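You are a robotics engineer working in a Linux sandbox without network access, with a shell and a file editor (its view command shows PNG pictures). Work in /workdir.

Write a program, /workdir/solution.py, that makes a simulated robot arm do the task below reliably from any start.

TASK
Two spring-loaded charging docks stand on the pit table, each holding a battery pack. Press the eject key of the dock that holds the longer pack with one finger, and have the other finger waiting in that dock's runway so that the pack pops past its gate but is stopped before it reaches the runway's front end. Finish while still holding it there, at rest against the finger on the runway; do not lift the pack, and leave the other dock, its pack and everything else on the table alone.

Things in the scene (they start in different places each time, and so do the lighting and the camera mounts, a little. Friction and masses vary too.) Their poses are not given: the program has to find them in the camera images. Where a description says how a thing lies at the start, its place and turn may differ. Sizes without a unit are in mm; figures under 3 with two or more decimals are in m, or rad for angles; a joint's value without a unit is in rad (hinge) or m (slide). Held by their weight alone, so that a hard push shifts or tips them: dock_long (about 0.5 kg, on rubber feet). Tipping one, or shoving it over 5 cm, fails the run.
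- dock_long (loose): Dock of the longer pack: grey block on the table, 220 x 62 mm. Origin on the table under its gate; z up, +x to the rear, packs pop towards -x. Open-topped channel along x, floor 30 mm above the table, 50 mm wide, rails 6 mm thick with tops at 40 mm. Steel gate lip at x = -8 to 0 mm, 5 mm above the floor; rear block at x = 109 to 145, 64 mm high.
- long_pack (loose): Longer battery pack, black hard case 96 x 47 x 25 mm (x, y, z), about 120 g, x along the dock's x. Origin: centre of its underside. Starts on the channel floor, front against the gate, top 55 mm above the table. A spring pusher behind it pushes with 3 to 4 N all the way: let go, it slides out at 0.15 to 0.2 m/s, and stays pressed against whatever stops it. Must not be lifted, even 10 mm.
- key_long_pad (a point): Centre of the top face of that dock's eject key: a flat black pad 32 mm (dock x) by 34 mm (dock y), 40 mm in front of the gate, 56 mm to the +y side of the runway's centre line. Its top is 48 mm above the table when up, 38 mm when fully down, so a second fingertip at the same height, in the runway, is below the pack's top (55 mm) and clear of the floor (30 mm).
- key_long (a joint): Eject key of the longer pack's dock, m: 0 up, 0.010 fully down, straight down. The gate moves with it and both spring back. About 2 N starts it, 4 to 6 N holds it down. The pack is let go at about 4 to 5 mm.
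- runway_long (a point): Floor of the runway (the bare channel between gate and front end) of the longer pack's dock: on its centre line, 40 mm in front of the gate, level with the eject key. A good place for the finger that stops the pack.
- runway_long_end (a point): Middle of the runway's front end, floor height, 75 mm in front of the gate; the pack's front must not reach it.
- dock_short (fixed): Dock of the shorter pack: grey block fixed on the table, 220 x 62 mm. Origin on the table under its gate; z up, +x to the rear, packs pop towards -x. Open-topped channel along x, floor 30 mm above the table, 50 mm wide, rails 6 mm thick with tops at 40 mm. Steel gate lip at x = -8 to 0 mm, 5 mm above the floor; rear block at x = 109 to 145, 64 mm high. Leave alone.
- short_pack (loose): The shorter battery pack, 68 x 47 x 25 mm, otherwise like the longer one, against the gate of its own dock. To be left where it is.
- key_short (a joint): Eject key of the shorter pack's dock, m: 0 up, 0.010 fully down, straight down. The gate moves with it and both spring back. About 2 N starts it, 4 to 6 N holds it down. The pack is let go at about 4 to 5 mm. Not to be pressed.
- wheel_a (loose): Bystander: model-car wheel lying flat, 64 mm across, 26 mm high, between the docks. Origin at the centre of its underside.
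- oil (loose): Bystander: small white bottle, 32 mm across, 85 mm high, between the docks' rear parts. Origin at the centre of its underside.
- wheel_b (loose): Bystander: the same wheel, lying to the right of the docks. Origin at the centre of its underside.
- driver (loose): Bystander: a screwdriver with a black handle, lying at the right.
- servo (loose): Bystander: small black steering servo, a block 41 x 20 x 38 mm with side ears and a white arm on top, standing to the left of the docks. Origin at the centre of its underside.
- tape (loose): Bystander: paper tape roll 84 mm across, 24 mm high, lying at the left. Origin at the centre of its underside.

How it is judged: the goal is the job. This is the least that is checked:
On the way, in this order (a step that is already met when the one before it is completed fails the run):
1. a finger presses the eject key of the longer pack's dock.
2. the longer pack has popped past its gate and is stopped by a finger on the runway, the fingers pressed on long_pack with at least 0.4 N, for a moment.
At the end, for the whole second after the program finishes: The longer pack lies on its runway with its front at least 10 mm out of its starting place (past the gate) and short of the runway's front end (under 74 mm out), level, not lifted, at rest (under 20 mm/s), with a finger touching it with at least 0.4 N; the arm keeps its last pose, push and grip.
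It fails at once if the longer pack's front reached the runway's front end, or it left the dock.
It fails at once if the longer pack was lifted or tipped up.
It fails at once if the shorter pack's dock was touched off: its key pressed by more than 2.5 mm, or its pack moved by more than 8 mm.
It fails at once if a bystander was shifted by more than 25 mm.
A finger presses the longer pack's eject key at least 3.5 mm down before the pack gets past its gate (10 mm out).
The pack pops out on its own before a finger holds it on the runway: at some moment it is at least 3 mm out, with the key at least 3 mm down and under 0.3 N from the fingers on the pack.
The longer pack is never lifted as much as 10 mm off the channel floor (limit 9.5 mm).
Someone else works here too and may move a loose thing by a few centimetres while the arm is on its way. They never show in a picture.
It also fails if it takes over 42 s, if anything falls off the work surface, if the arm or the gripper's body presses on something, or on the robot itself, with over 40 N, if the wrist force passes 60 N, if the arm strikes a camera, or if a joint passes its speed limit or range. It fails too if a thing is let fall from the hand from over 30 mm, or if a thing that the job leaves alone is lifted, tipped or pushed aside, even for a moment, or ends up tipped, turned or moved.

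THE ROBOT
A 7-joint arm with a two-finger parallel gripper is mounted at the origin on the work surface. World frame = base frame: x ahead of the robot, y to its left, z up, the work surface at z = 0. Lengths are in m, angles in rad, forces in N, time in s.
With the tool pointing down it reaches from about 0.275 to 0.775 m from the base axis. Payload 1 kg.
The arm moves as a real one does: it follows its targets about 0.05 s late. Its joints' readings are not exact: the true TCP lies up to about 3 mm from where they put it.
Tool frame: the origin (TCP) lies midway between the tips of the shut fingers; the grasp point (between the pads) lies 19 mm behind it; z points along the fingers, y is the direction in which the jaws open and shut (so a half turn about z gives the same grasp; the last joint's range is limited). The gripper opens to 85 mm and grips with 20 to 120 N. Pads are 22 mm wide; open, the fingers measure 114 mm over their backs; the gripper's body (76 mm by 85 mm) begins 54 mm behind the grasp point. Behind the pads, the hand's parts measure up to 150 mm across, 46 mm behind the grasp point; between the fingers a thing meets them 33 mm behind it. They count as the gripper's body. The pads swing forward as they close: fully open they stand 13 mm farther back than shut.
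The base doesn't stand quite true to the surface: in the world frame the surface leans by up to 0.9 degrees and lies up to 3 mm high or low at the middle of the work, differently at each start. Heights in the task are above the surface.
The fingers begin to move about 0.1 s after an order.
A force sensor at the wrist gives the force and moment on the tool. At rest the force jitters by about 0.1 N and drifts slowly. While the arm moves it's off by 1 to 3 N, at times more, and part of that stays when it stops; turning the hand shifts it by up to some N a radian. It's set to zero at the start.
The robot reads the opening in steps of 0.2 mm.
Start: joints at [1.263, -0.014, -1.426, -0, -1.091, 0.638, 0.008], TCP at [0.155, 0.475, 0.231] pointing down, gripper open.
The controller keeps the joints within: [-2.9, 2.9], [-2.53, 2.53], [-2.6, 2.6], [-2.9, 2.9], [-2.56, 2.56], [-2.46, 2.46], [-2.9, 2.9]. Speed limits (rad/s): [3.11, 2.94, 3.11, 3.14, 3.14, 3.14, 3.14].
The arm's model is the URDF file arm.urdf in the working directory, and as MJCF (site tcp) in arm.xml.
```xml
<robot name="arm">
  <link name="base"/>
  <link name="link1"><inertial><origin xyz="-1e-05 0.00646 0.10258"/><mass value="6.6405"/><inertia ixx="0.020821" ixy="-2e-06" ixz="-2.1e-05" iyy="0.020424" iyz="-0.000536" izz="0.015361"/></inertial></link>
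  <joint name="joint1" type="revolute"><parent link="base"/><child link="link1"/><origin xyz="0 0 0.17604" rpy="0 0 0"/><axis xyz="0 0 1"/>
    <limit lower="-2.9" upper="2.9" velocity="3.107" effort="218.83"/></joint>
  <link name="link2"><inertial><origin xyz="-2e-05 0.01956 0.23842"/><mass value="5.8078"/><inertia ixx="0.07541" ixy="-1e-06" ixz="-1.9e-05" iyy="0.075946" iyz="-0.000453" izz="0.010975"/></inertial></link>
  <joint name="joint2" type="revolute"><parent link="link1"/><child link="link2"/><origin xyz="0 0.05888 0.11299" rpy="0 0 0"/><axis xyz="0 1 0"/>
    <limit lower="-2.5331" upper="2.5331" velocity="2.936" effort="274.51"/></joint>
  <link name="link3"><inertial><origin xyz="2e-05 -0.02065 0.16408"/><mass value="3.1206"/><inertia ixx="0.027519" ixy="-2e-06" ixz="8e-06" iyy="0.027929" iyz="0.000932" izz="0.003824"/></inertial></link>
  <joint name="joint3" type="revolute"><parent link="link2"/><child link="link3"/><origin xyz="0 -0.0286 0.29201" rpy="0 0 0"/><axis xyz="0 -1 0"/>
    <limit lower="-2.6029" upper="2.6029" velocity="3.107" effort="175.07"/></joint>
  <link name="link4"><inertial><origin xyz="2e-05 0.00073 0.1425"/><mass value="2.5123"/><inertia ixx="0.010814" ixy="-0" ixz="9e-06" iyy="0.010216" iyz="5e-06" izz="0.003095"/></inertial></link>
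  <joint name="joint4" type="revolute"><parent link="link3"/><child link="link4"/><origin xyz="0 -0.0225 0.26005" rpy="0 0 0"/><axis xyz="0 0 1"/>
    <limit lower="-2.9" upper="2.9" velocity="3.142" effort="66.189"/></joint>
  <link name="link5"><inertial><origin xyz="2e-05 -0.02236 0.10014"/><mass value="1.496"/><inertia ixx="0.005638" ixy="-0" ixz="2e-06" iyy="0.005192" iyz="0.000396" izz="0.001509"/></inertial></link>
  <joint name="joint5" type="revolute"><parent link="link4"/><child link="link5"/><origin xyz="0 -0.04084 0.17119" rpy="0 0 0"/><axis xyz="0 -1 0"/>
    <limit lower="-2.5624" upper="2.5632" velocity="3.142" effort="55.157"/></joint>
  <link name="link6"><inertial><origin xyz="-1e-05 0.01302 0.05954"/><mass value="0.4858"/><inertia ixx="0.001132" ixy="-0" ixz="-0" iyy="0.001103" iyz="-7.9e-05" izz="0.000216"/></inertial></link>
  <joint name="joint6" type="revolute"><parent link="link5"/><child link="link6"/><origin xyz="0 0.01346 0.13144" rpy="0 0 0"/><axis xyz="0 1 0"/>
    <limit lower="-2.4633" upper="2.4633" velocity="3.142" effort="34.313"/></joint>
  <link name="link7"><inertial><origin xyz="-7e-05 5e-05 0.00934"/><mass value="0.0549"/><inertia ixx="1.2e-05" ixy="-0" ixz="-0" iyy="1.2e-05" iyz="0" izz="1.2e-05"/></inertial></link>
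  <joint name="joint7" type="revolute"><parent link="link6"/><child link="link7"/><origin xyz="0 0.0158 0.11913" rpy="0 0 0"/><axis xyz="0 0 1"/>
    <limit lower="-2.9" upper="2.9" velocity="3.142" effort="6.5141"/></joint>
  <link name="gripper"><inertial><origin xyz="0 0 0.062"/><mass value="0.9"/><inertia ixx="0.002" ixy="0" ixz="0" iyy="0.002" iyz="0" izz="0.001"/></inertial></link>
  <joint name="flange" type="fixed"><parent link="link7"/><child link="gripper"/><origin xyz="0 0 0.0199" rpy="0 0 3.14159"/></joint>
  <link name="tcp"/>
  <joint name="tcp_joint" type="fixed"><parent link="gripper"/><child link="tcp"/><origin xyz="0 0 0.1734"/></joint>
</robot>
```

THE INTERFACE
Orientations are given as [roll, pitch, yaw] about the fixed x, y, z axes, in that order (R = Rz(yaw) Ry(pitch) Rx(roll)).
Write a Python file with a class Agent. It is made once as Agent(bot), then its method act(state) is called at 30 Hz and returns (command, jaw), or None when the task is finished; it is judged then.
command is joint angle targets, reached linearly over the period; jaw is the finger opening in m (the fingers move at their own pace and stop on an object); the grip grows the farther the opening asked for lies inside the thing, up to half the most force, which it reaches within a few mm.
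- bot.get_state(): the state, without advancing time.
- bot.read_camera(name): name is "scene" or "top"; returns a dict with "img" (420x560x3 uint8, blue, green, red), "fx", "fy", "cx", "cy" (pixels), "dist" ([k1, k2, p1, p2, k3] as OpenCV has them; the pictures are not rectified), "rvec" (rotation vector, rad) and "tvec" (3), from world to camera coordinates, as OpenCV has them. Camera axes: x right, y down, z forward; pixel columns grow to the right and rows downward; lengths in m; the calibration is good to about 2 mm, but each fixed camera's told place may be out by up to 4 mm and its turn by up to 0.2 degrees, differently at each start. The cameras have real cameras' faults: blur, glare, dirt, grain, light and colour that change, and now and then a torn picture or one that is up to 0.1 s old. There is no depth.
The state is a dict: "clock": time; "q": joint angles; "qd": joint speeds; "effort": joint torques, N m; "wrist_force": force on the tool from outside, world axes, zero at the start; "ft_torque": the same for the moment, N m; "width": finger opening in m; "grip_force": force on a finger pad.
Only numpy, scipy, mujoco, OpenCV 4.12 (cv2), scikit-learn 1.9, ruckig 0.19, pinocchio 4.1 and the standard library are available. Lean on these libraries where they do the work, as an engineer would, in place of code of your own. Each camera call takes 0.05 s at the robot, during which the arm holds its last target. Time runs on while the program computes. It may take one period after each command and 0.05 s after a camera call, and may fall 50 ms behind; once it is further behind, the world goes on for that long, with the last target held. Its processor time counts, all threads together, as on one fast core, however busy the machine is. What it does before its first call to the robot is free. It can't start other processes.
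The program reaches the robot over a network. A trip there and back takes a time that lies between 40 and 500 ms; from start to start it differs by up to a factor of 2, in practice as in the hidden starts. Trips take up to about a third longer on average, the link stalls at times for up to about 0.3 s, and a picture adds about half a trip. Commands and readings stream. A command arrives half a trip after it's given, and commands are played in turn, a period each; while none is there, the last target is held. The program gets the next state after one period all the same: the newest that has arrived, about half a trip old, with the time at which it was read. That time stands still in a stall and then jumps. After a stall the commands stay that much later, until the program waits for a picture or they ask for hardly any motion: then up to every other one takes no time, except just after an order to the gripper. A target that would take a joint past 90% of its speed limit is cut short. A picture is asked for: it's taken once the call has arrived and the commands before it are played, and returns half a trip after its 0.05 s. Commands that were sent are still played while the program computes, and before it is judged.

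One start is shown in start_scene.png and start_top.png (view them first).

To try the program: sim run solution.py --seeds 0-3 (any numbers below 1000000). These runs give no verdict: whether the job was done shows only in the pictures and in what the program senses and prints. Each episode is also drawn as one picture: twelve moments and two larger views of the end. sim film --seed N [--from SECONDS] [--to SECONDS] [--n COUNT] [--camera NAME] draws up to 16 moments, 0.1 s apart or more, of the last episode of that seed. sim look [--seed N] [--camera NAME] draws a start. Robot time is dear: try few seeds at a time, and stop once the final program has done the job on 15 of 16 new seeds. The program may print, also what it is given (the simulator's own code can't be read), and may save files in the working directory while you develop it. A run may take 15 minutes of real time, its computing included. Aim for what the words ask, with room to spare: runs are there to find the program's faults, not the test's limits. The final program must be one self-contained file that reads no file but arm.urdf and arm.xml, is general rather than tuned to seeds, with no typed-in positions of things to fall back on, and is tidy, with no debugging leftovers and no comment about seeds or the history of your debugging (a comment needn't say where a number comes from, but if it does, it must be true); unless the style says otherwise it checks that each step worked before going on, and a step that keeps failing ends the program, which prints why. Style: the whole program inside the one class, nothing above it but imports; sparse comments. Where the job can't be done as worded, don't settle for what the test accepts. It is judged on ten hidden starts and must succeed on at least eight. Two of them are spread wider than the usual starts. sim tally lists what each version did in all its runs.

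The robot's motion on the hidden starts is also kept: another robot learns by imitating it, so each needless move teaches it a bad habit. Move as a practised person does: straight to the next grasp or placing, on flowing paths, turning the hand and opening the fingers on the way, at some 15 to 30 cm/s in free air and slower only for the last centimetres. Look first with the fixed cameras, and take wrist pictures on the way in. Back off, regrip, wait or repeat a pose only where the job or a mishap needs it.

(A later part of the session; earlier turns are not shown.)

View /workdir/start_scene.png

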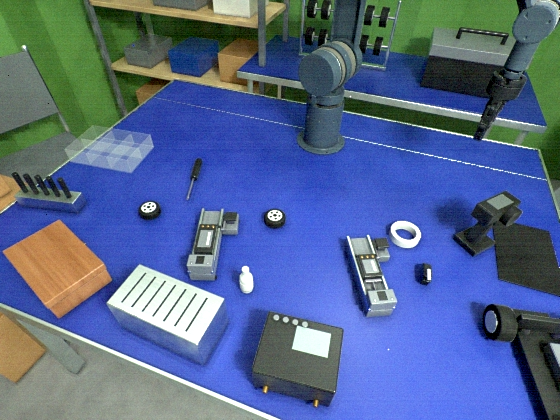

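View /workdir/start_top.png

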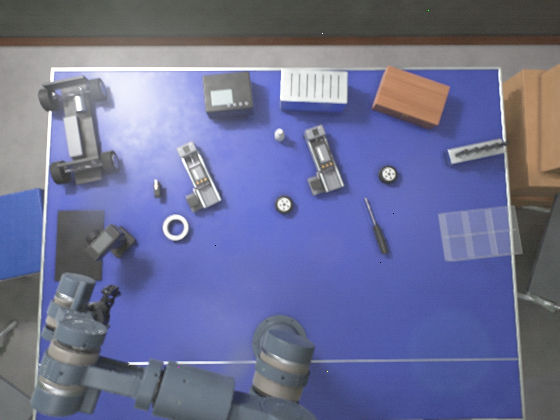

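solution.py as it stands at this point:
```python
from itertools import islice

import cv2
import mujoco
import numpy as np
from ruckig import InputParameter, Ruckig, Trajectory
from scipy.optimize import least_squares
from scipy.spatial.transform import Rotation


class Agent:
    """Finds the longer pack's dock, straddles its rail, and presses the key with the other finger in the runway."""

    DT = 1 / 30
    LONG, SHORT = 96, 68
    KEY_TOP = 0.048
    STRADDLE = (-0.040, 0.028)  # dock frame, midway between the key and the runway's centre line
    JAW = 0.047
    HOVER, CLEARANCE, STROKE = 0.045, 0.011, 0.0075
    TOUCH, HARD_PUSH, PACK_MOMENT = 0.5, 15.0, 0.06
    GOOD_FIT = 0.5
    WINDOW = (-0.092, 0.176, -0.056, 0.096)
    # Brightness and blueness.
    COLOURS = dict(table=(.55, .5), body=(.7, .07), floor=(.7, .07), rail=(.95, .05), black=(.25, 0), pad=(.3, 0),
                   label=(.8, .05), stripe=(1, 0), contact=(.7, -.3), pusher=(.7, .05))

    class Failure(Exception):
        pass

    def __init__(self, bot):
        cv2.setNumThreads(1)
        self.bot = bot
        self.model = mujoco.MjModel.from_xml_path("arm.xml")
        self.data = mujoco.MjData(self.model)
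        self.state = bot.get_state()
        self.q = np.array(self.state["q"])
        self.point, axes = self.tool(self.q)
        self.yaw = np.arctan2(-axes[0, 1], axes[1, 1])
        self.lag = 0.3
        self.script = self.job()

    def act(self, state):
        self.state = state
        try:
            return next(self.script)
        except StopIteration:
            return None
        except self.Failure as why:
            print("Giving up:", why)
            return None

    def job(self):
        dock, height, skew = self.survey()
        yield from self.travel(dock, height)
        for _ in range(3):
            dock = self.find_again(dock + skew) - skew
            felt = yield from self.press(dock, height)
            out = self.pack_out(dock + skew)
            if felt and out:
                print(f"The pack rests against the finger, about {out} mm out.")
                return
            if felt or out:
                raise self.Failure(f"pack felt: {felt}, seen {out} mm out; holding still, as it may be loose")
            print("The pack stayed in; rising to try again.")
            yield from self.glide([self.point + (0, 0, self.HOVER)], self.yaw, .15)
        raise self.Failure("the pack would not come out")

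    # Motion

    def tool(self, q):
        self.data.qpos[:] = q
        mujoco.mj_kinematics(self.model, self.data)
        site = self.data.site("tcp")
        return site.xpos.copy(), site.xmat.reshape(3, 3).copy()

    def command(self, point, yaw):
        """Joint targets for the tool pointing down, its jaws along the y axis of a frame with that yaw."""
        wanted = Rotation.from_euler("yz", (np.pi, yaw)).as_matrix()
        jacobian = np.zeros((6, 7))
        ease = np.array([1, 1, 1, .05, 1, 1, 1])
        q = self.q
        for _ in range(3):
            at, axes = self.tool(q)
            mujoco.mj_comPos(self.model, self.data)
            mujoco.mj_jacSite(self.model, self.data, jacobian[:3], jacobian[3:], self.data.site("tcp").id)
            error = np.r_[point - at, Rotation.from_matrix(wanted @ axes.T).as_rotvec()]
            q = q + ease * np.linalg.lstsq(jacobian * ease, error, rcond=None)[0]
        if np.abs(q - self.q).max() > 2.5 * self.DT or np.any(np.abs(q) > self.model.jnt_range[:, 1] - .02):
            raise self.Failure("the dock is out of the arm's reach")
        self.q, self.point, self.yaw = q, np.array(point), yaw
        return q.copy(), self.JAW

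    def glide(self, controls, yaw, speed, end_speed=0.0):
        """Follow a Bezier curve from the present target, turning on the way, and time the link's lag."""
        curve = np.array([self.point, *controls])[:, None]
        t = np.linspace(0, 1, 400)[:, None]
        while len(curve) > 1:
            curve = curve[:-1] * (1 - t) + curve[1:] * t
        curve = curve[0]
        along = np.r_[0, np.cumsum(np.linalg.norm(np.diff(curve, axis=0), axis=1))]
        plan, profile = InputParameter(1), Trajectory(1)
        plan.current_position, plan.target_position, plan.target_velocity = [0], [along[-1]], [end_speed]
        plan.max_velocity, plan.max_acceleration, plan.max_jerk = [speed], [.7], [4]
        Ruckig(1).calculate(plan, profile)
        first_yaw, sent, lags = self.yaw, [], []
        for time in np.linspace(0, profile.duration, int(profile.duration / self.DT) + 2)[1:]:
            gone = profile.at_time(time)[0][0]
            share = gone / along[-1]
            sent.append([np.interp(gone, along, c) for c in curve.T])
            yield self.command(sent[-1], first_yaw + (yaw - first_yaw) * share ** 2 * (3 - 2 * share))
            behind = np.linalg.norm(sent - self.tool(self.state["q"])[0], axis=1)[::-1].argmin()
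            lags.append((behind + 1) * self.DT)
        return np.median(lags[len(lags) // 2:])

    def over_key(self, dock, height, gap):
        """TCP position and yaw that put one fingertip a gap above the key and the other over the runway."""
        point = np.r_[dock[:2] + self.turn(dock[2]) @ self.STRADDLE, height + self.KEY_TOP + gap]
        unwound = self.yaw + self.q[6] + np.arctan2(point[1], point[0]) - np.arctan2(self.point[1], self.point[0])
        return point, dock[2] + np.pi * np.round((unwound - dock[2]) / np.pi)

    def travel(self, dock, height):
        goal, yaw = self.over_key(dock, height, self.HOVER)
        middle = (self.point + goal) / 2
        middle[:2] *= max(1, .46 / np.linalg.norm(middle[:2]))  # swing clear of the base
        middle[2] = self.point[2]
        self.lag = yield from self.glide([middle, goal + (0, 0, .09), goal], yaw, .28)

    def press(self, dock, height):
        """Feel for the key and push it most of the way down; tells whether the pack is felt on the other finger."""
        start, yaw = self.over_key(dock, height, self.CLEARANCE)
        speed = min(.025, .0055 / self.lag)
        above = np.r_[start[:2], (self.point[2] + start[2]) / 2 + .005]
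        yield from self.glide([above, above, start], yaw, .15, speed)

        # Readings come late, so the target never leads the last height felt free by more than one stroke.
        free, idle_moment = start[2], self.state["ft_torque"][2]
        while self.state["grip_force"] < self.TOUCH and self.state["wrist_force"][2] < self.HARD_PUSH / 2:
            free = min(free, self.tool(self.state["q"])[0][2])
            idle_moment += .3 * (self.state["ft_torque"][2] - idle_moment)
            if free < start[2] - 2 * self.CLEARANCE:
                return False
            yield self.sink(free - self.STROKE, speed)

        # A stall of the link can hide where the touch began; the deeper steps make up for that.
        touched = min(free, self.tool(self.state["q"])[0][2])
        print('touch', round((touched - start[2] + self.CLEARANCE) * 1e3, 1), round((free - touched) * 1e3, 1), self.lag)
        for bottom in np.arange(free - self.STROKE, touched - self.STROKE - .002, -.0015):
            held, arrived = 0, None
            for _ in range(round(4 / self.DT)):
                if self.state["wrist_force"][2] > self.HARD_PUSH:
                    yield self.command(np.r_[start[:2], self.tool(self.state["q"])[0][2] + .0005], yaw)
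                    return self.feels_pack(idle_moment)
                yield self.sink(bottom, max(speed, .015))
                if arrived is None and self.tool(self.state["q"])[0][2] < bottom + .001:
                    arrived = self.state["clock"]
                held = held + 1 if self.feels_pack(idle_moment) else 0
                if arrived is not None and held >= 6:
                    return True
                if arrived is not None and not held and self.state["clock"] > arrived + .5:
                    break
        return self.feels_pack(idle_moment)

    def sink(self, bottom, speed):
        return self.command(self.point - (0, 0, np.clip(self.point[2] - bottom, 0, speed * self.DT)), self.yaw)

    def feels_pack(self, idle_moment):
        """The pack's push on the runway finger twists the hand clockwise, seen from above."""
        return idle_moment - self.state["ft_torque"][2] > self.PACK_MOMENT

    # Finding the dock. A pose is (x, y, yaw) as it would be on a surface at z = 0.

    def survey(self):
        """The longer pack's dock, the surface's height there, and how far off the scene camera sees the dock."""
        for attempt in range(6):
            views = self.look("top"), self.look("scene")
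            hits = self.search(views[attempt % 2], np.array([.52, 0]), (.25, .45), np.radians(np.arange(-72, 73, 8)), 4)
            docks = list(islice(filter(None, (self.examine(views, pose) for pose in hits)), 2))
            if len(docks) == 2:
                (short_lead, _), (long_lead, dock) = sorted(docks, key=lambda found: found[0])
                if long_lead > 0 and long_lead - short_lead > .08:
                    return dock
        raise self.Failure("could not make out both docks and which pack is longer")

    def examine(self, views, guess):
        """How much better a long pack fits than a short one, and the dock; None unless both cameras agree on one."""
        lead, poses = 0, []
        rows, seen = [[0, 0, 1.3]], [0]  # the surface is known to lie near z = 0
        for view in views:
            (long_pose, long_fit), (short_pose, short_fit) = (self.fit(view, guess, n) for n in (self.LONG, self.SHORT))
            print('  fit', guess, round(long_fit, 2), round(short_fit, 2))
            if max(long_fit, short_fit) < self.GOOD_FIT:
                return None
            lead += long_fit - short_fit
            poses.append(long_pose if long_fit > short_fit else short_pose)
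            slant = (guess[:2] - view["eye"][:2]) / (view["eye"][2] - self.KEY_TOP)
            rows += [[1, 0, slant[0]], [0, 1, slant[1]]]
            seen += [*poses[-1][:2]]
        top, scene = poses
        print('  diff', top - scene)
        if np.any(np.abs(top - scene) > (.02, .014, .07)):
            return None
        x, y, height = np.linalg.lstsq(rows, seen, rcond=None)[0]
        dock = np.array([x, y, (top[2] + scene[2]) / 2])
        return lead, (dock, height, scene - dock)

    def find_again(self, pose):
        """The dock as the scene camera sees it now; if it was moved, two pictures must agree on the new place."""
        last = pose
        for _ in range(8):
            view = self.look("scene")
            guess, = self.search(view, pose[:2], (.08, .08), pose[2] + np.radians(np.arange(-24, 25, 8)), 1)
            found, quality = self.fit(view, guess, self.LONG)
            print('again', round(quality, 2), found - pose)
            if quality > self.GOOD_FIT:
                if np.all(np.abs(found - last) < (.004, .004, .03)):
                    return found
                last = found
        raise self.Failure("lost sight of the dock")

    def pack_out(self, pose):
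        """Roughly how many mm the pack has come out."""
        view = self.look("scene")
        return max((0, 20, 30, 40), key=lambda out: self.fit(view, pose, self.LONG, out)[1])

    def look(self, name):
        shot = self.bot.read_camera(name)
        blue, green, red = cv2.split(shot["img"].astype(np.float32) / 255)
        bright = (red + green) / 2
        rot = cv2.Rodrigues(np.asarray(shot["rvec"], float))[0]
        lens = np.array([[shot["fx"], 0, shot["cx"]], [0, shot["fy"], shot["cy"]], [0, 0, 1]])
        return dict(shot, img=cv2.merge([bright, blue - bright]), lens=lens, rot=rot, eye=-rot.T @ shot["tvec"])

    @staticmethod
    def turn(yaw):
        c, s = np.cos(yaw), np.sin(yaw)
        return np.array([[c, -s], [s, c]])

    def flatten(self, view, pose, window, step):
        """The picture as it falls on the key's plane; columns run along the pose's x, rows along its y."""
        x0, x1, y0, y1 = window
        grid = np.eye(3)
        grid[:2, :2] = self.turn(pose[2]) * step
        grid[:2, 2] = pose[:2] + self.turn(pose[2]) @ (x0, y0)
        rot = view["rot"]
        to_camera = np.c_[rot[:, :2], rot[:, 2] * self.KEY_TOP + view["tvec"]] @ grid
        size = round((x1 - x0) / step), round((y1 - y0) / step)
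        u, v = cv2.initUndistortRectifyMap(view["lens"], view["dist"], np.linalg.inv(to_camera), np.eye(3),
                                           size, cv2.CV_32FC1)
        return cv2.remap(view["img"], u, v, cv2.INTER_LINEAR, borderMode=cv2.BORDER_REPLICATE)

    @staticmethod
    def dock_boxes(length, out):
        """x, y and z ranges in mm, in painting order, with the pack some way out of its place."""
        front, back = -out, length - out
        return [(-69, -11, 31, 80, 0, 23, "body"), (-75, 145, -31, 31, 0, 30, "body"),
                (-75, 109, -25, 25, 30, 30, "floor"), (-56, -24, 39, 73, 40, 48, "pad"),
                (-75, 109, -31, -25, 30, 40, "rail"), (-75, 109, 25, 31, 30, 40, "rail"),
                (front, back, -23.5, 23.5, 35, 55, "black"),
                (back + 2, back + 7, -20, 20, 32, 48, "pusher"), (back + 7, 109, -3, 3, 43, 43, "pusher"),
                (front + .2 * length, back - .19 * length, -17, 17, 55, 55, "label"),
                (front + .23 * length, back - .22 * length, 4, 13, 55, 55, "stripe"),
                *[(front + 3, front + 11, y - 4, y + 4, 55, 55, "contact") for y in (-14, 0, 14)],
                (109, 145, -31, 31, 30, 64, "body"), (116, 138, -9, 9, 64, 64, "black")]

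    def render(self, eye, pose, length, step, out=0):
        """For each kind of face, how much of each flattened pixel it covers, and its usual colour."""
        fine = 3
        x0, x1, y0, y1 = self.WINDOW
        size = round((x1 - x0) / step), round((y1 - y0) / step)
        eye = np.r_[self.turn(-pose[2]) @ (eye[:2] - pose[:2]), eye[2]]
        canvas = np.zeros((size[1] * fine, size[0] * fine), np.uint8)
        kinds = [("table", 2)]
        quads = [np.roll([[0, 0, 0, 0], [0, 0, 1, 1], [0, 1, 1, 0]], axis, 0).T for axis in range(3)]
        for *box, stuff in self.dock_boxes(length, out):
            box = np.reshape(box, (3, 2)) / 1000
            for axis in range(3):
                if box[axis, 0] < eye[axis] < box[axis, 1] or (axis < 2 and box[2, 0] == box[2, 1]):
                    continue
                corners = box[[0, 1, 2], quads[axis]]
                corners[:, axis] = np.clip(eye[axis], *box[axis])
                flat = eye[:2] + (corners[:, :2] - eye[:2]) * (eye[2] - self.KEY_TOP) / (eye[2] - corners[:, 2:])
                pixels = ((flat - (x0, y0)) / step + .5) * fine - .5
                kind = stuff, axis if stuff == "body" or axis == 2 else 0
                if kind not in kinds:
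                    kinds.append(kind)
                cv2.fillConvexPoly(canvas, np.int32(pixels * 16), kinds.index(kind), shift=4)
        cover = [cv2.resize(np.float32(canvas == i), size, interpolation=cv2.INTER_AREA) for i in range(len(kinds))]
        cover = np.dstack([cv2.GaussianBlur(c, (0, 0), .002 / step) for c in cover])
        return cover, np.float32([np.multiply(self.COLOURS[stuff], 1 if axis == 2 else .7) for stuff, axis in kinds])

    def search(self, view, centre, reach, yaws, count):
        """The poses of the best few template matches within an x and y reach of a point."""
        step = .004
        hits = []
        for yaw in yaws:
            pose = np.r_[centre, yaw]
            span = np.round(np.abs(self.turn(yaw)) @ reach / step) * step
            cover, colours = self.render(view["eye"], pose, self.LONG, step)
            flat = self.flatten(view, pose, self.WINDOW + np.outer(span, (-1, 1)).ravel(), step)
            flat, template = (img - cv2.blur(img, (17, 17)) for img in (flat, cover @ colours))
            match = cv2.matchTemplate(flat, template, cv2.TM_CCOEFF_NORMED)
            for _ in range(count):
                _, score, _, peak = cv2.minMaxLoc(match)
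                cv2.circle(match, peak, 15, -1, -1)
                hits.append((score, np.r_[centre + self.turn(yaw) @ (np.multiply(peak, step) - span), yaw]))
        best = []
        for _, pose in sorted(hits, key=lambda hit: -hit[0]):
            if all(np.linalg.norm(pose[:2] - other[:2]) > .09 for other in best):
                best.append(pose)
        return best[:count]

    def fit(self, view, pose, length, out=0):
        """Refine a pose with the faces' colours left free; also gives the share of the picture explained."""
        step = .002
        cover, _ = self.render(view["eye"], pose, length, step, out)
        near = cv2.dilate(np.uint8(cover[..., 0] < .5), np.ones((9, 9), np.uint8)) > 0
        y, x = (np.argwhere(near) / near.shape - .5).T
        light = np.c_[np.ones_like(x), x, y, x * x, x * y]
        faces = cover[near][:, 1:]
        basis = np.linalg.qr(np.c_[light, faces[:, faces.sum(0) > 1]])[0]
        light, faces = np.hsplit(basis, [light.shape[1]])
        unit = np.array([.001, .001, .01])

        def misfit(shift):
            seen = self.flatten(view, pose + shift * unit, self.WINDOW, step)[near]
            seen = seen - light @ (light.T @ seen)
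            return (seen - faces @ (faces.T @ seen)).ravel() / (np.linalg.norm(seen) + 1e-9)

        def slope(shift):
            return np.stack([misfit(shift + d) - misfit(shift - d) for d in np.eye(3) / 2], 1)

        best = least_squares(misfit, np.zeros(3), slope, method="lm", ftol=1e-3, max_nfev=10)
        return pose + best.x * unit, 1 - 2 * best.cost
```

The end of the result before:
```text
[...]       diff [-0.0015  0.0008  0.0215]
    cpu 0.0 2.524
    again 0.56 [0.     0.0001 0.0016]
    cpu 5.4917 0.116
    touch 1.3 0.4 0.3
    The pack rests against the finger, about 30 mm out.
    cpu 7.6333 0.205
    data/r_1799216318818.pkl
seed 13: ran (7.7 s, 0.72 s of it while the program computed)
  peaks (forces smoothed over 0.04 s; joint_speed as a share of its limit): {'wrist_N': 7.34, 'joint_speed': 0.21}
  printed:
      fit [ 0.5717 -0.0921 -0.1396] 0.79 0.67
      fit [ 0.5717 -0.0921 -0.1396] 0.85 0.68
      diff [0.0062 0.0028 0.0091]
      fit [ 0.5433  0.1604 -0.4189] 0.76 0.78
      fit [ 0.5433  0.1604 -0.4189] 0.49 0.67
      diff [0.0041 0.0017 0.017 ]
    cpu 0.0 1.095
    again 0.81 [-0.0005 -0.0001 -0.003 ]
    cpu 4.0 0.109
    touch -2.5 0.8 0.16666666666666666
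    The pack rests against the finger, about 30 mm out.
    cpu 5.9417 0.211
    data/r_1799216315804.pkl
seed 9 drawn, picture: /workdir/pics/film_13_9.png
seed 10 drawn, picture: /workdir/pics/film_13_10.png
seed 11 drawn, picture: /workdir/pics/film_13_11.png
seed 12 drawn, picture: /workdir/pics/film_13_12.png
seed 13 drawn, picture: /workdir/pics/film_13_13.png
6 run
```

```bash
cd /workdir; python3 -c "
import cv2,numpy as np,pickle
rows=[]
for f in ['311000','304754','318818','315804']:
    L=pickle.load(open('data/r_1799216%s.pkl'%f,'rb'))
    im=L['shots'][1][2]['img']
    rows.append(cv2.resize(im[160:340,130:440],None,fx=3,fy=3,interpolation=cv2.INTER_LANCZOS4))
cv2.imwrite('pics/m.png',np.vstack([np.hstack(rows[:2]),np.hstack(rows[2:])]))"
```

View /workdir/pics/m.png

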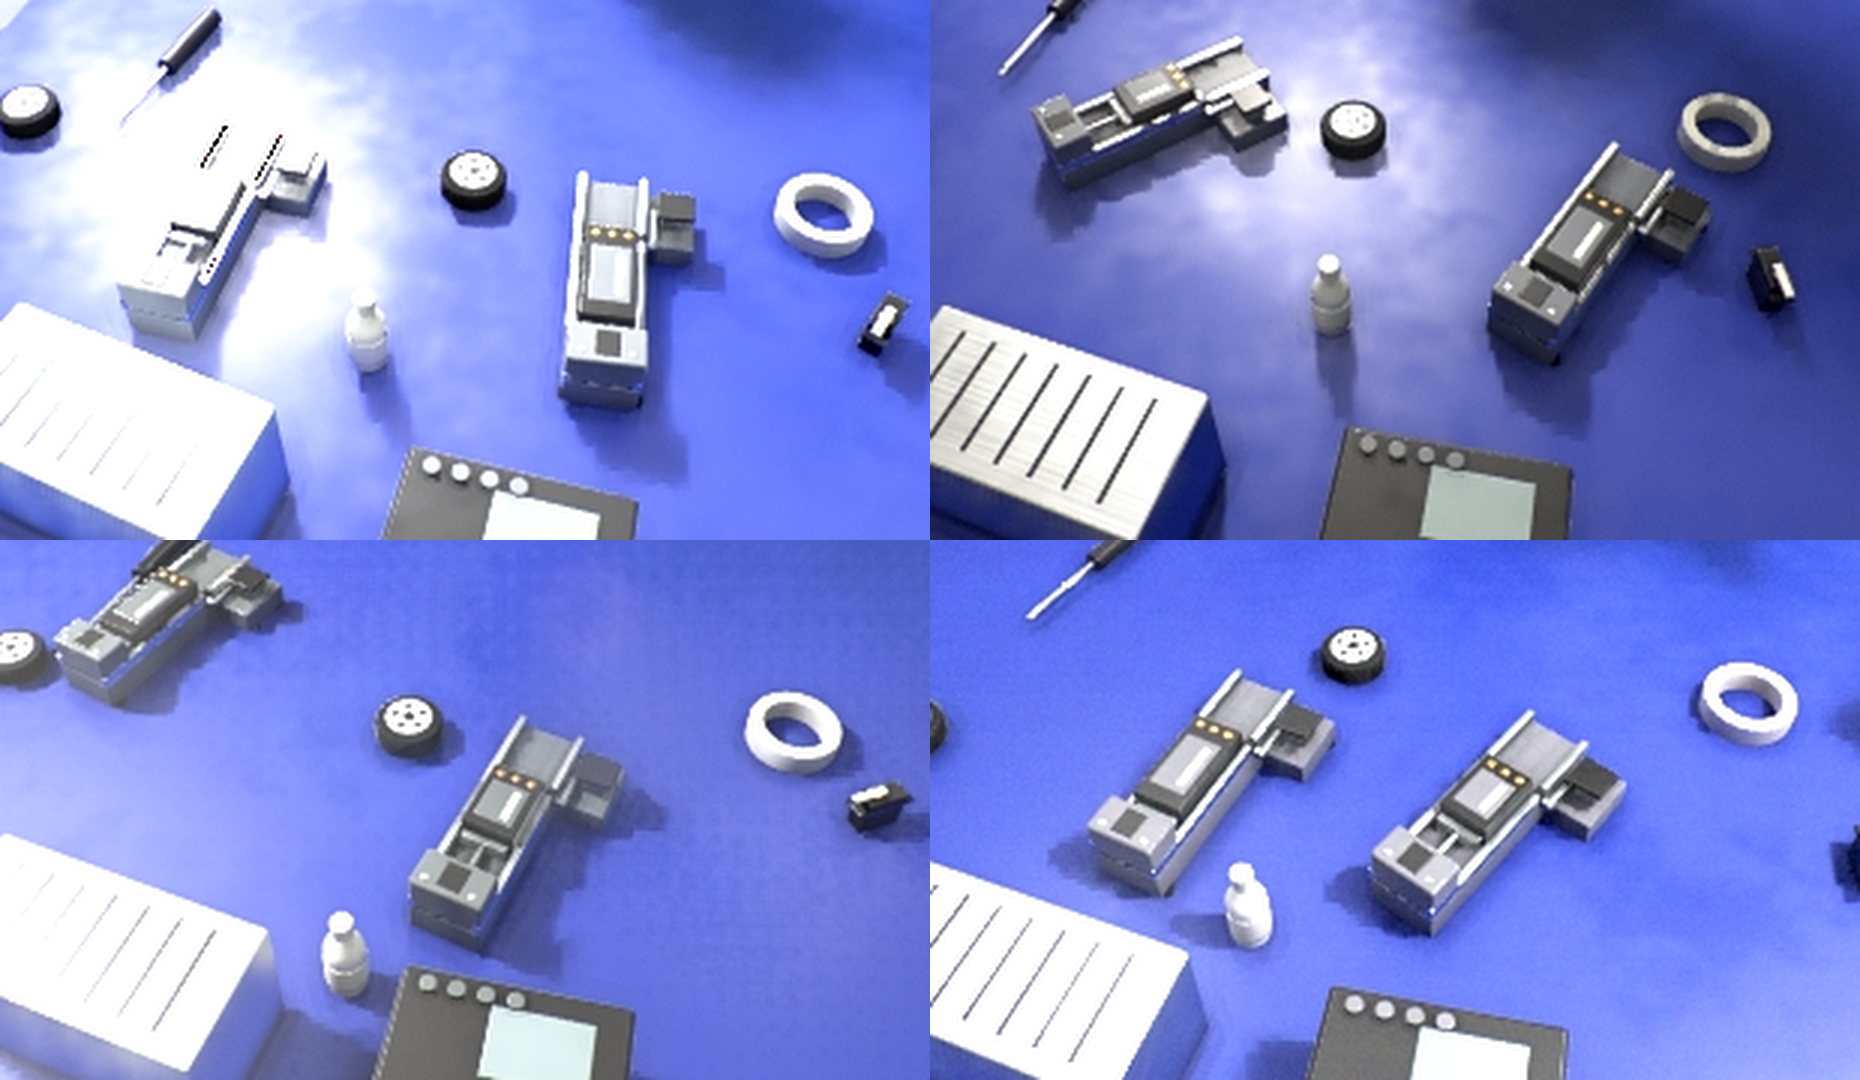

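```bash
cd /workdir; cat > t3.py <<'E'
import pickle,glob,cv2,numpy as np
from solution import Agent
np.set_printoptions(precision=4,suppress=True,linewidth=200)
for f,g,n in(('311000',[0.5744,-0.1862,0.1396],68),('304754',[0.4564,-0.1816,-0.6981],68),('318818',[0.4181,-0.2829,-0.2793],96)):
    L=pickle.load(open('data/r_1799216%s.pkl'%f,'rb'));S=[s[2] for s in L['shots']]
    class B:
        def get_state(s): return L['ticks'][0][0]
        def read_camera(s,n): return S.pop(0)
    a=Agent(B());V=a.look('top'),a.look('scene')
    for v in V:
        p=np.array(g)
        for i in range(4): p,q=a.fit(v,p,n);print(p,round(q,2),end=' | ')
        print()
    p=a.fit(V[0],np.array(g),n)[0]
    for dx in(-.008,0,.008,.016):
        r=a.fit(V[1],p+(dx,0,0),n);print(r[0],round(r[1],2),end=' | ')
    print('\n')
o=[]
for f in sorted(glob.glob('data/r_*')+glob.glob('old/r_*')):
    L=pickle.load(open(f,'rb'));S=[s[2]['img'] for s in L['shots'] if s[0]=='scene']
    a,b=(cv2.cvtColor(i,cv2.COLOR_BGR2GRAY)[130:340,100:480] for i in(S[0],S[-1]));o.append(np.dstack([a,a,b]))
cv2.imwrite('pics/m.png',cv2.resize(np.vstack([np.hstack(o[i:i+3]) for i in(0,3,6)]),None,fx=1.5,fy=1.5))
E
OMP_NUM_THREADS=1 python3 t3.py
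```

View /workdir/pics/m.png

```text
[ 0.5752 -0.1866  0.1034] 0.82 | [ 0.5753 -0.1866  0.103 ] 0.82 | [ 0.5753 -0.1866  0.103 ] 0.82 | [ 0.5753 -0.1866  0.103 ] 0.82 | 
[ 0.577  -0.1874  0.152 ] 0.38 | [ 0.5803 -0.1877  0.1495] 0.48 | [ 0.5817 -0.1877  0.1436] 0.51 | [ 0.5818 -0.1877  0.1434] 0.5 | 
[ 0.5672 -0.1867  0.1038] 0.2 | [ 0.579  -0.1864  0.1092] 0.41 | [ 0.5822 -0.1873  0.125 ] 0.48 | [ 0.5906 -0.1863  0.133 ] 0.34 | 

[ 0.4581 -0.1841 -0.6743] 0.79 | [ 0.4581 -0.1841 -0.6739] 0.79 | [ 0.4581 -0.1841 -0.6739] 0.8 | [ 0.4581 -0.1841 -0.6739] 0.8 | 
[ 0.461  -0.1825 -0.6922] 0.5 | [ 0.4647 -0.1854 -0.6904] 0.61 | [ 0.4652 -0.1858 -0.6903] 0.62 | [ 0.4652 -0.1858 -0.6906] 0.62 | 
[ 0.4518 -0.1855 -0.6747] 0.33 | [ 0.4638 -0.1848 -0.6893] 0.6 | [ 0.4652 -0.1857 -0.69  ] 0.61 | [ 0.4727 -0.183  -0.6778] 0.29 | 

[ 0.42   -0.2884 -0.2233] 0.69 | [ 0.42   -0.2885 -0.2224] 0.68 | [ 0.42   -0.2886 -0.2217] 0.68 | [ 0.42   -0.2886 -0.2217] 0.68 | 
[ 0.421  -0.2867 -0.2731] 0.47 | [ 0.4217 -0.2912 -0.2385] 0.58 | [ 0.4218 -0.2912 -0.2385] 0.58 | [ 0.4218 -0.2912 -0.2385] 0.58 | 
[ 0.4163 -0.2896 -0.2473] 0.48 | [ 0.4217 -0.2909 -0.2409] 0.58 | [ 0.4224 -0.2911 -0.2411] 0.58 | [ 0.4318 -0.2919 -0.2219] 0.35 |
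```

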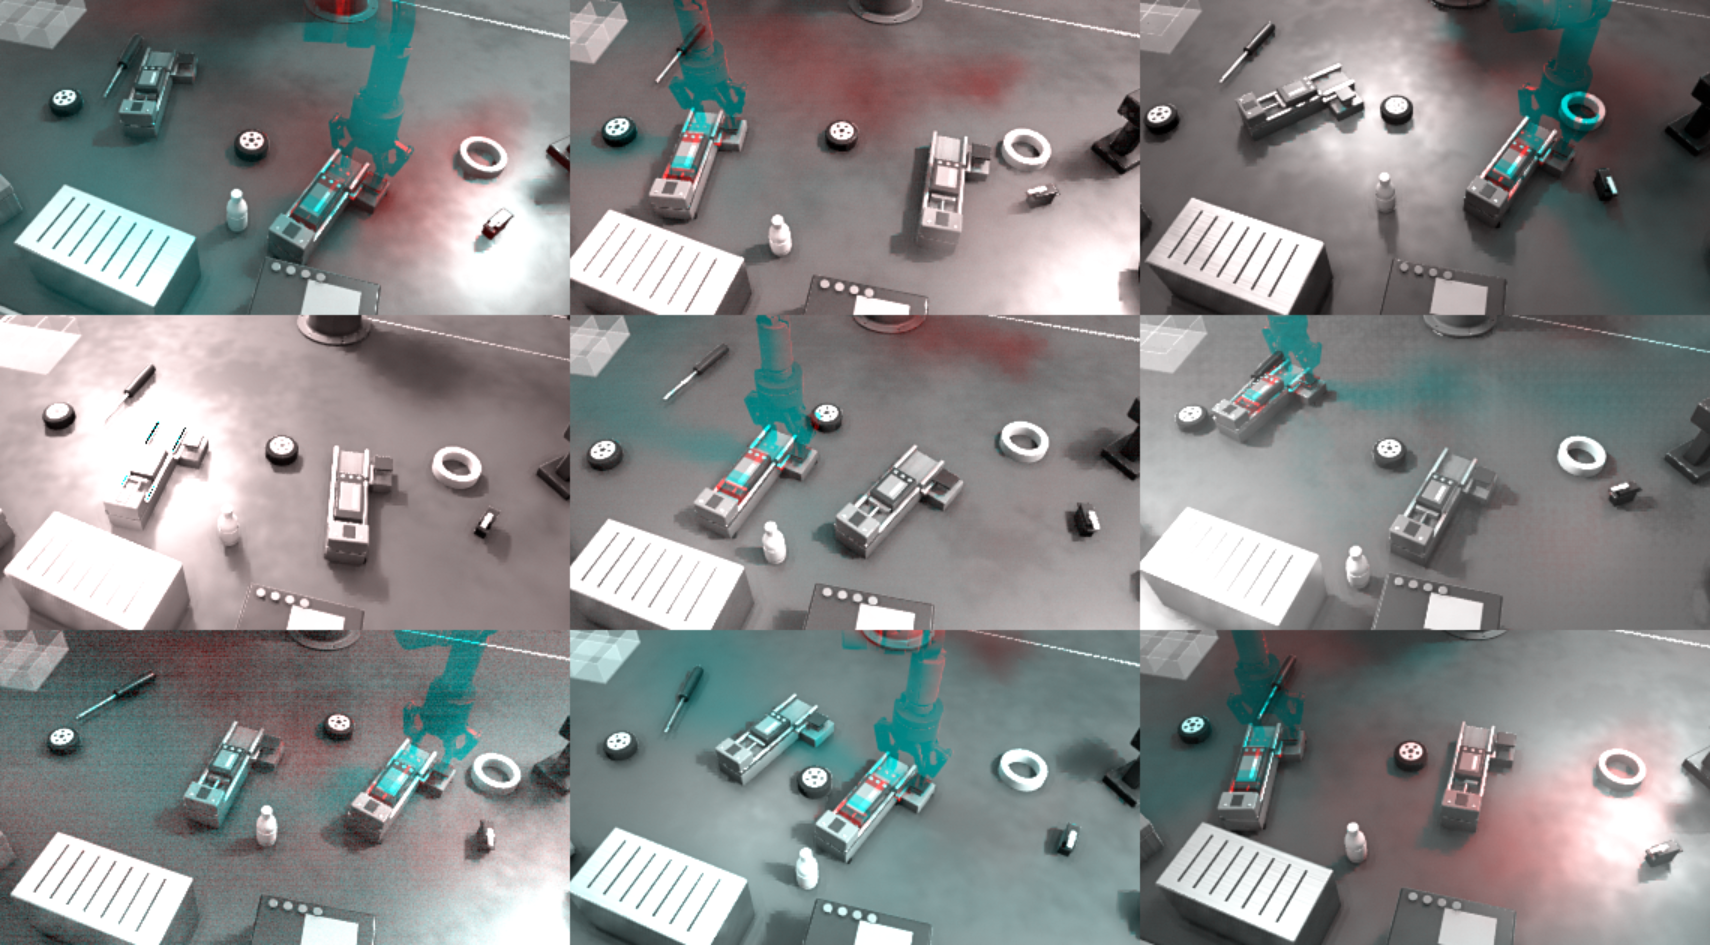

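```bash
cd /workdir; cat > ed.py <<'E'
s=open('solution.py').read()
def between(a,b,new):
    global s
    i=s.index(a);j=s.index(b,i) if b else len(s);s=s[:i]+new+s[j:]
s=s.replace("    GOOD_FIT = 0.5\n","    GOOD_FIT, FAINT_FIT = 0.62, 0.35\n")
s=s.replace("(-0.092, 0.176, -0.056, 0.096)","(-0.092, 0.180, -0.056, 0.104)")
s=s.replace("import cv2\n","import cv2\n",1).replace("from itertools import islice\n","from itertools import islice\nfrom types import SimpleNamespace\n")
between('    def job(self):','            if felt and out','''    def job(self):
        dock = self.survey()
        yield from self.travel(dock)
        for _ in range(3):
            self.find_again(dock)
            felt = yield from self.press(dock)
            out = self.pack_out(dock)
''')
s=s.replace("def over_key(self, dock, height, gap)","def over_key(self, dock, gap)").replace("(self, dock, height)","(self, dock)").replace("over_key(dock, height,","over_key(dock,")
s=s.replace("point = np.r_[dock[:2] + self.turn(dock[2]) @ self.STRADDLE, height + self.KEY_TOP + gap]","*origin, yaw = dock.pose\n        point = np.r_[origin + self.turn(yaw) @ self.STRADDLE, dock.height + self.KEY_TOP + gap]")
s=s.replace("return point, dock[2] + np.pi * np.round((unwound - dock[2]) / np.pi)","return point, yaw + np.pi * np.round((unwound - yaw) / np.pi)")
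between('    # Finding the dock','    def look(self','''    # Finding the dock. A pose is (x, y, yaw); a camera's own fit takes the surface to lie at z = 0.

    def survey(self):
        """The dock of the longer pack."""
        for attempt in range(6):
            views = self.look("top"), self.look("scene")
            hits = self.search(views[attempt % 2], np.array([.52, 0]), (.25, .45), np.radians(np.arange(-72, 73, 8)), 4)
            docks = list(islice(filter(None, (self.examine(views, pose) for pose in hits)), 2))
            docks.sort(key=lambda dock: dock.longness)
            print('longness', [round(d.longness, 2) for d in docks])
            if len(docks) == 2 and docks[0].longness < 0 and docks[1].longness > .06:
                return docks[1]
            if docks and attempt >= 2 and docks[-1].longness > .12:
                return docks[-1]
        raise self.Failure("could not make out the dock with the longer pack")

    def examine(self, views, guess):
        """The dock near a guess, or None unless both cameras agree on one."""
        longness, fits = 0, []
        rows, seen = [[0, 0, 1.3]], [0]  # the surface is known to lie near z = 0
        for view in views:
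            long, short = (self.fit(view, guess, length) for length in (self.LONG, self.SHORT))
            print('  fit', guess, round(long.quality, 2), round(short.quality, 2))
            longness += long.quality - short.quality
            fits.append(max(long, short, key=lambda fit: fit.quality))
            if fits[-1].quality < self.FAINT_FIT:
                return None
            slant = (guess[:2] - view["eye"][:2]) / (view["eye"][2] - self.KEY_TOP)
            rows += [[1, 0, slant[0]], [0, 1, slant[1]]]
            seen += [*fits[-1].pose[:2]]
        top, scene = fits
        print('  diff', top.pose - scene.pose)
        if max(top.quality, scene.quality) < self.GOOD_FIT or np.any(np.abs(top.pose - scene.pose) > (.02, .014, .08)):
            return None
        x, y, height = np.linalg.lstsq(rows, seen, rcond=None)[0]
        yaw = np.average([fit.pose[2] for fit in fits], weights=[(1 - fit.quality) ** -2 for fit in fits])
        return SimpleNamespace(pose=np.array([x, y, yaw]), height=height, longness=longness, sighting=scene)

    def find_again(self, dock):
        """Follow the dock if it was moved. The arm now hides it from above, and two pictures must agree on a move."""
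        first = last = dock.sighting
        for _ in range(8):
            view = self.look("scene")
            found = self.fit(view, last.pose, self.LONG)
            if found.quality < .9 * first.quality:
                yaws = first.pose[2] + np.radians(np.arange(-24, 25, 8))
                for colours in (None, first.colours):  # glare changes the dock's looks
                    guess, = self.search(view, first.pose[:2], (.07, .07), yaws, 1, colours)
                    found = max(found, self.fit(view, guess, self.LONG), key=lambda fit: fit.quality)
            print('again', round(first.quality, 2), round(found.quality, 2), found.pose - first.pose)
            if found.quality > max(self.FAINT_FIT, .6 * first.quality):
                if np.all(np.abs(found.pose - last.pose) < (.004, .004, .04)):
                    dock.pose, dock.sighting = dock.pose + found.pose - first.pose, found
                    return
                last = found
        raise self.Failure("lost sight of the dock")

    def pack_out(self, dock):
        """Roughly how many mm the pack has come out."""
        view = self.look("scene")
        return max((0, 20, 30, 40), key=lambda out: self.fit(view, dock.sighting.pose, self.LONG, out).quality)

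''')
between('    def render(self','','''    def render(self, eye, pose, length, step, out=0):
        """The kinds of face in view, as (stuff, axis), and how much of each flattened pixel each covers."""
        fine = 3
        x0, x1, y0, y1 = self.WINDOW
        size = round((x1 - x0) / step), round((y1 - y0) / step)
        eye = np.r_[self.turn(-pose[2]) @ (eye[:2] - pose[:2]), eye[2]]
        canvas = np.zeros((size[1] * fine, size[0] * fine), np.uint8)
        kinds = [("table", 2)]
        quads = [np.roll([[0, 0, 0, 0], [0, 0, 1, 1], [0, 1, 1, 0]], axis, 0).T for axis in range(3)]
        for *box, stuff in self.dock_boxes(length, out):
            box = np.reshape(box, (3, 2)) / 1000
            for axis in range(3):
                if box[axis, 0] < eye[axis] < box[axis, 1] or (axis < 2 and box[2, 0] == box[2, 1]):
                    continue
                corners = box[[0, 1, 2], quads[axis]]
                corners[:, axis] = np.clip(eye[axis], *box[axis])
                flat = eye[:2] + (corners[:, :2] - eye[:2]) * (eye[2] - self.KEY_TOP) / (eye[2] - corners[:, 2:])
                pixels = ((flat - (x0, y0)) / step + .5) * fine - .5
                kind = stuff, axis if stuff == "body" or axis == 2 else 0
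                if kind not in kinds:
                    kinds.append(kind)
                cv2.fillConvexPoly(canvas, np.int32(pixels * 16), kinds.index(kind), shift=4)
        cover = [cv2.resize(np.float32(canvas == i), size, interpolation=cv2.INTER_AREA) for i in range(len(kinds))]
        return kinds, np.dstack([cv2.GaussianBlur(c, (0, 0), .003 / step) for c in cover])

    def search(self, view, centre, reach, yaws, count, colours=None):
        """The poses of the best few template matches within an x and y reach of a point."""
        step = .004
        hits = []
        for yaw in yaws:
            pose = np.r_[centre, yaw]
            span = np.round(np.abs(self.turn(yaw)) @ reach / step) * step
            kinds, cover = self.render(view["eye"], pose, self.LONG, step)
            paint = [(colours or {}).get((stuff, axis), np.multiply(self.COLOURS[stuff], 1 if axis == 2 else .7))
                     for stuff, axis in kinds]
            flat = self.flatten(view, pose, self.WINDOW + np.outer(span, (-1, 1)).ravel(), step)
            flat, template = (img - cv2.blur(img, (17, 17)) for img in (flat, cover @ np.float32(paint)))
            match = cv2.matchTemplate(flat, template, cv2.TM_CCOEFF_NORMED)
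            for _ in range(count):
                _, score, _, peak = cv2.minMaxLoc(match)
                cv2.circle(match, peak, 15, -1, -1)
                hits.append((score, np.r_[centre + self.turn(yaw) @ (np.multiply(peak, step) - span), yaw]))
        best = []
        for _, pose in sorted(hits, key=lambda hit: -hit[0]):
            if all(np.linalg.norm(pose[:2] - other[:2]) > .09 for other in best):
                best.append(pose)
        return best[:count]

    def fit(self, view, pose, length, out=0):
        """Refine a pose with the faces' colours left free; its quality is the share of the picture explained."""
        step = .002
        kinds, cover = self.render(view["eye"], pose, length, step, out)
        near = cv2.dilate(np.uint8(cover[..., 0] < .5), np.ones((9, 9), np.uint8)) > 0
        near[::2] = near[:, ::2] = False
        y, x = (np.argwhere(near) / near.shape - .5).T
        slopes, cover = np.c_[x, y, x * x, x * y], cover[near]
        light, whole = orth(np.c_[np.ones_like(x), slopes]), orth(np.c_[cover, slopes], 1e-3)
        unit = np.array([.001, .001, .01])

        def sample(shift):
            return cv2.GaussianBlur(self.flatten(view, pose + shift * unit, self.WINDOW, step), (0, 0), 1.2)[near]

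        def misfit(shift):
            seen = sample(shift)
            contrast = np.linalg.norm(seen - light @ (light.T @ seen))
            return (seen - whole @ (whole.T @ seen)).ravel() / contrast if contrast > .1 else np.ones(seen.size)

        def slope(shift):
            return np.stack([misfit(shift + d) - misfit(shift - d) for d in np.eye(3) / 2], 1)

        best = least_squares(misfit, np.zeros(3), slope, method="lm", ftol=1e-3, max_nfev=25)
        colours = np.linalg.lstsq(cover, sample(best.x), rcond=.01)[0]
        return SimpleNamespace(pose=pose + best.x * unit, quality=1 - 2 * best.cost, colours=dict(zip(kinds, colours)))
''')
s=s.replace("from scipy.optimize","from scipy.linalg import orth\nfrom scipy.optimize")
open('solution.py','w').write(s)
E
python3 ed.py; cat > t4.py <<'E'
import pickle,glob,sys,io,time,copy,contextlib,numpy as np
from solution import Agent
np.set_printoptions(precision=4,suppress=True,linewidth=200)
rng=np.random.default_rng(0)
for f in sys.argv[1:]:
    L=pickle.load(open(f,'rb'));S=L['shots']
    cur={'top':S[0][2],'scene':S[1][2]}
    class B:
        def get_state(s): return L['ticks'][0][0]
        def read_camera(s,n): return cur[n]
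    a=Agent(B());print(f);t=time.process_time();d=a.survey();print(d.pose,round(d.height,4),time.process_time()-t)
    h=[s[2] for s in S if s[1]>0]
    if h: cur['scene']=h[0]
    else:
        V=a.look('top'),a.look('scene');a.LONG=68;d=a.examine(V,np.array([0.5744,-0.1862,0.1396]))
    t=time.process_time();a.find_again(d);print(time.process_time()-t)
    if h: cur['scene']=h[-1];print('out',a.pack_out(d));cur['scene']=h[0];print('out at hover',a.pack_out(d))
    E=[]
    for i in range(8):
        e=copy.deepcopy(d);an=i*np.pi/4;r=rng.uniform(.012,.055);o=np.r_[r*np.cos(an),r*np.sin(an),rng.uniform(-.3,.3)*(i%3>0)];e.pose+=o;e.sighting.pose+=o
        with contextlib.redirect_stdout(io.StringIO()):
            try:a.find_again(e);E.append(np.linalg.norm((e.pose-d.pose)[:2])*1e3)
            except a.Failure:E.append(-1)
    print('moved err',np.round(E,1))
E
export OMP_NUM_THREADS=1; ls data/r_* old/r_* | xargs -P4 -n1 sh -c 'python3 t4.py $0 > /tmp/$(basename $0).log 2>&1'; cat /tmp/r_*.log; rm /tmp/r_*.log
```

```text
old/r_1799216148590.pkl
  fit [ 0.5  -0.06  0.  ] 0.81 0.86
  fit [ 0.5  -0.06  0.  ] 0.73 0.83
  diff [0.0008 0.0022 0.0037]
  fit [ 0.4538  0.2479 -0.2793] 0.85 0.73
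  fit [ 0.4538  0.2479 -0.2793] 0.82 0.73
  diff [0.0058 0.0019 0.0012]
longness [np.float64(-0.14), np.float64(0.21)]
[ 0.449   0.2476 -0.3337] 0.0014 0.966921666
again 0.82 0.77 [-0.0001 -0.0007  0.0035]
0.02186191100000001
out 30
out at hover 0
moved err [0.  0.  0.2 0.1 0.2 0.1 0.  0.2]
old/r_1799216148852.pkl
  fit [ 0.5283  0.1016 -0.2793] 0.85 0.75
  fit [ 0.5283  0.1016 -0.2793] 0.89 0.79
  diff [0.0051 0.0001 0.0034]
  fit [ 0.4402 -0.1186 -0.2793] 0.78 0.82
  fit [ 0.4402 -0.1186 -0.2793] 0.8 0.88
  diff [ 0.0017 -0.0015  0.0016]
longness [np.float64(-0.13), np.float64(0.2)]
[ 0.5262  0.102  -0.2742] 0.0011 0.881122398
again 0.89 0.88 [-0.0003 -0.0001 -0.0018]
0.01859346900000003
out 30
out at hover 0
moved err [0.1 0.  0.  0.  0.  0.1 0.  0.1]
old/r_1799216150297.pkl
  fit [0.4716 0.1144 0.1396] 0.8 0.85
  fit [0.4716 0.1144 0.1396] 0.72 0.8
  diff [-0.0082  0.0023  0.0045]
  fit [ 0.5939 -0.2576  0.2793] 0.88 0.76
  fit [ 0.5939 -0.2576  0.2793] 0.82 0.67
  diff [-0.0074  0.0016  0.0079]
longness [np.float64(-0.12), np.float64(0.26)]
[ 0.5967 -0.2611  0.3309] -0.0013 0.916774942
again 0.82 0.81 [ 0.0004 -0.0002  0.0029]
0.022176613000000067
out 20
out at hover 0
moved err [0.1 0.  0.1 0.2 0.1 0.1 0.1 0. ]
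data/r_1799216301732.pkl
  fit [ 0.4439 -0.2715  0.2793] 0.83 0.88
  fit [ 0.4439 -0.2715  0.2793] 0.73 0.85
  diff [-0.0059 -0.0006  0.0015]
  fit [ 0.5927  0.1373 -0.2793] 0.88 0.78
  fit [ 0.5927  0.1373 -0.2793] 0.81 0.7
  diff [-0.0046 -0.0001  0.0056]
longness [np.float64(-0.17), np.float64(0.21)]
[ 0.5926  0.1356 -0.2396] -0.001 0.9936311990000001
again 0.81 0.76 [-0.0001 -0.0002 -0.0037]
0.018843597999999906
out 30
out at hover 0
moved err [0.1 0.2 0.2 0.3 0.1 0.4 0.1 0.2]
data/r_1799216302382.pkl
  fit [ 0.5812 -0.2055  0.1396] 0.89 0.81
  fit [ 0.5812 -0.2055  0.1396] 0.86 0.74
  diff [ 0.0039 -0.0001  0.006 ]
  fit [0.5081 0.2286 0.1396] 0.84 0.86
  fit [0.5081 0.2286 0.1396] 0.74 0.84
  diff [ 0.0029 -0.0001  0.0071]
longness [np.float64(-0.12), np.float64(0.2)]
[ 0.5827 -0.2097  0.2073] 0.0008 0.9750221049999999
again 0.86 0.86 [-0.0002  0.0001  0.0003]
0.02302949700000001
out 30
out at hover 0
moved err [0.1 0.  0.  0.  0.1 0.  0.  0. ]
data/r_1799216304754.pkl
  fit [ 0.4938  0.228  -0.2793] 0.86 0.77
  fit [ 0.4938  0.228  -0.2793] 0.8 0.67
  diff [-0.0079  0.003   0.0192]
  fit [ 0.4564 -0.1816 -0.6981] 0.82 0.83
  fit [ 0.4564 -0.1816 -0.6981] 0.54 0.63
  diff [-0.0073  0.0021  0.012 ]
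longness [np.float64(-0.09), np.float64(0.23)]
[ 0.4976  0.229  -0.3255] -0.0017 1.095403314
again 0.8 0.79 [ 0.0006 -0.0006  0.0007]
0.023848886999999985
out 30
out at hover 0
moved err [0.1 0.1 0.1 0.  0.  0.1 0.1 0. ]
data/r_1799216311000.pkl
  fit [0.5155 0.161  0.2793] 0.89 0.75
  fit [0.5155 0.161  0.2793] 0.86 0.77
  diff [-0.0072 -0.0007  0.0093]
  fit [ 0.5744 -0.1862  0.1396] 0.81 0.85
  fit [ 0.5744 -0.1862  0.1396] 0.46 0.56
  diff [-0.0077  0.0003 -0.0389]
longness [np.float64(-0.14), np.float64(0.23)]
[0.5165 0.1625 0.2048] -0.0016 1.006706234
again 0.86 0.84 [ 0.0001 -0.0004  0.0036]
0.021235585999999973
out 0
out at hover 0
moved err [0.  0.1 0.1 0.  0.1 0.  0.  0.1]
data/r_1799216315804.pkl
  fit [ 0.5717 -0.0921 -0.1396] 0.85 0.73
  fit [ 0.5717 -0.0921 -0.1396] 0.88 0.75
  diff [0.0063 0.0028 0.0077]
  fit [ 0.5433  0.1604 -0.4189] 0.81 0.84
  fit [ 0.5433  0.1604 -0.4189] 0.79 0.86
  diff [ 0.0054  0.0052 -0.004 ]
longness [np.float64(-0.1), np.float64(0.24)]
[ 0.5679 -0.0939 -0.1582] 0.0016 0.93186302
again 0.88 0.84 [-0.0001 -0.0001 -0.0011]
0.019289875999999984
out 30
out at hover 0
moved err [0.1 0.1 0.1 0.1 0.1 0.  0.1 0.1]
data/r_1799216318818.pkl
  fit [ 0.5639  0.111  -0.1396] 0.8 0.83
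  fit [ 0.5639  0.111  -0.1396] 0.72 0.8
  diff [-0.0037  0.0048  0.0114]
  fit [ 0.4181 -0.2829 -0.2793] 0.73 0.69
  fit [ 0.4181 -0.2829 -0.2793] 0.59 0.48
  diff [-0.0018  0.0026  0.0169]
longness [np.float64(-0.11), np.float64(0.15)]
[ 0.421  -0.2899 -0.2262] -0.0001 0.9385102289999999
again 0.59 0.57 [ 0.      0.0001 -0.0007]
0.015802553000000108
out 30
out at hover 0
moved err [0.1 0.1 0.2 0.1 0.2 0.3 0.2 0.1]
```

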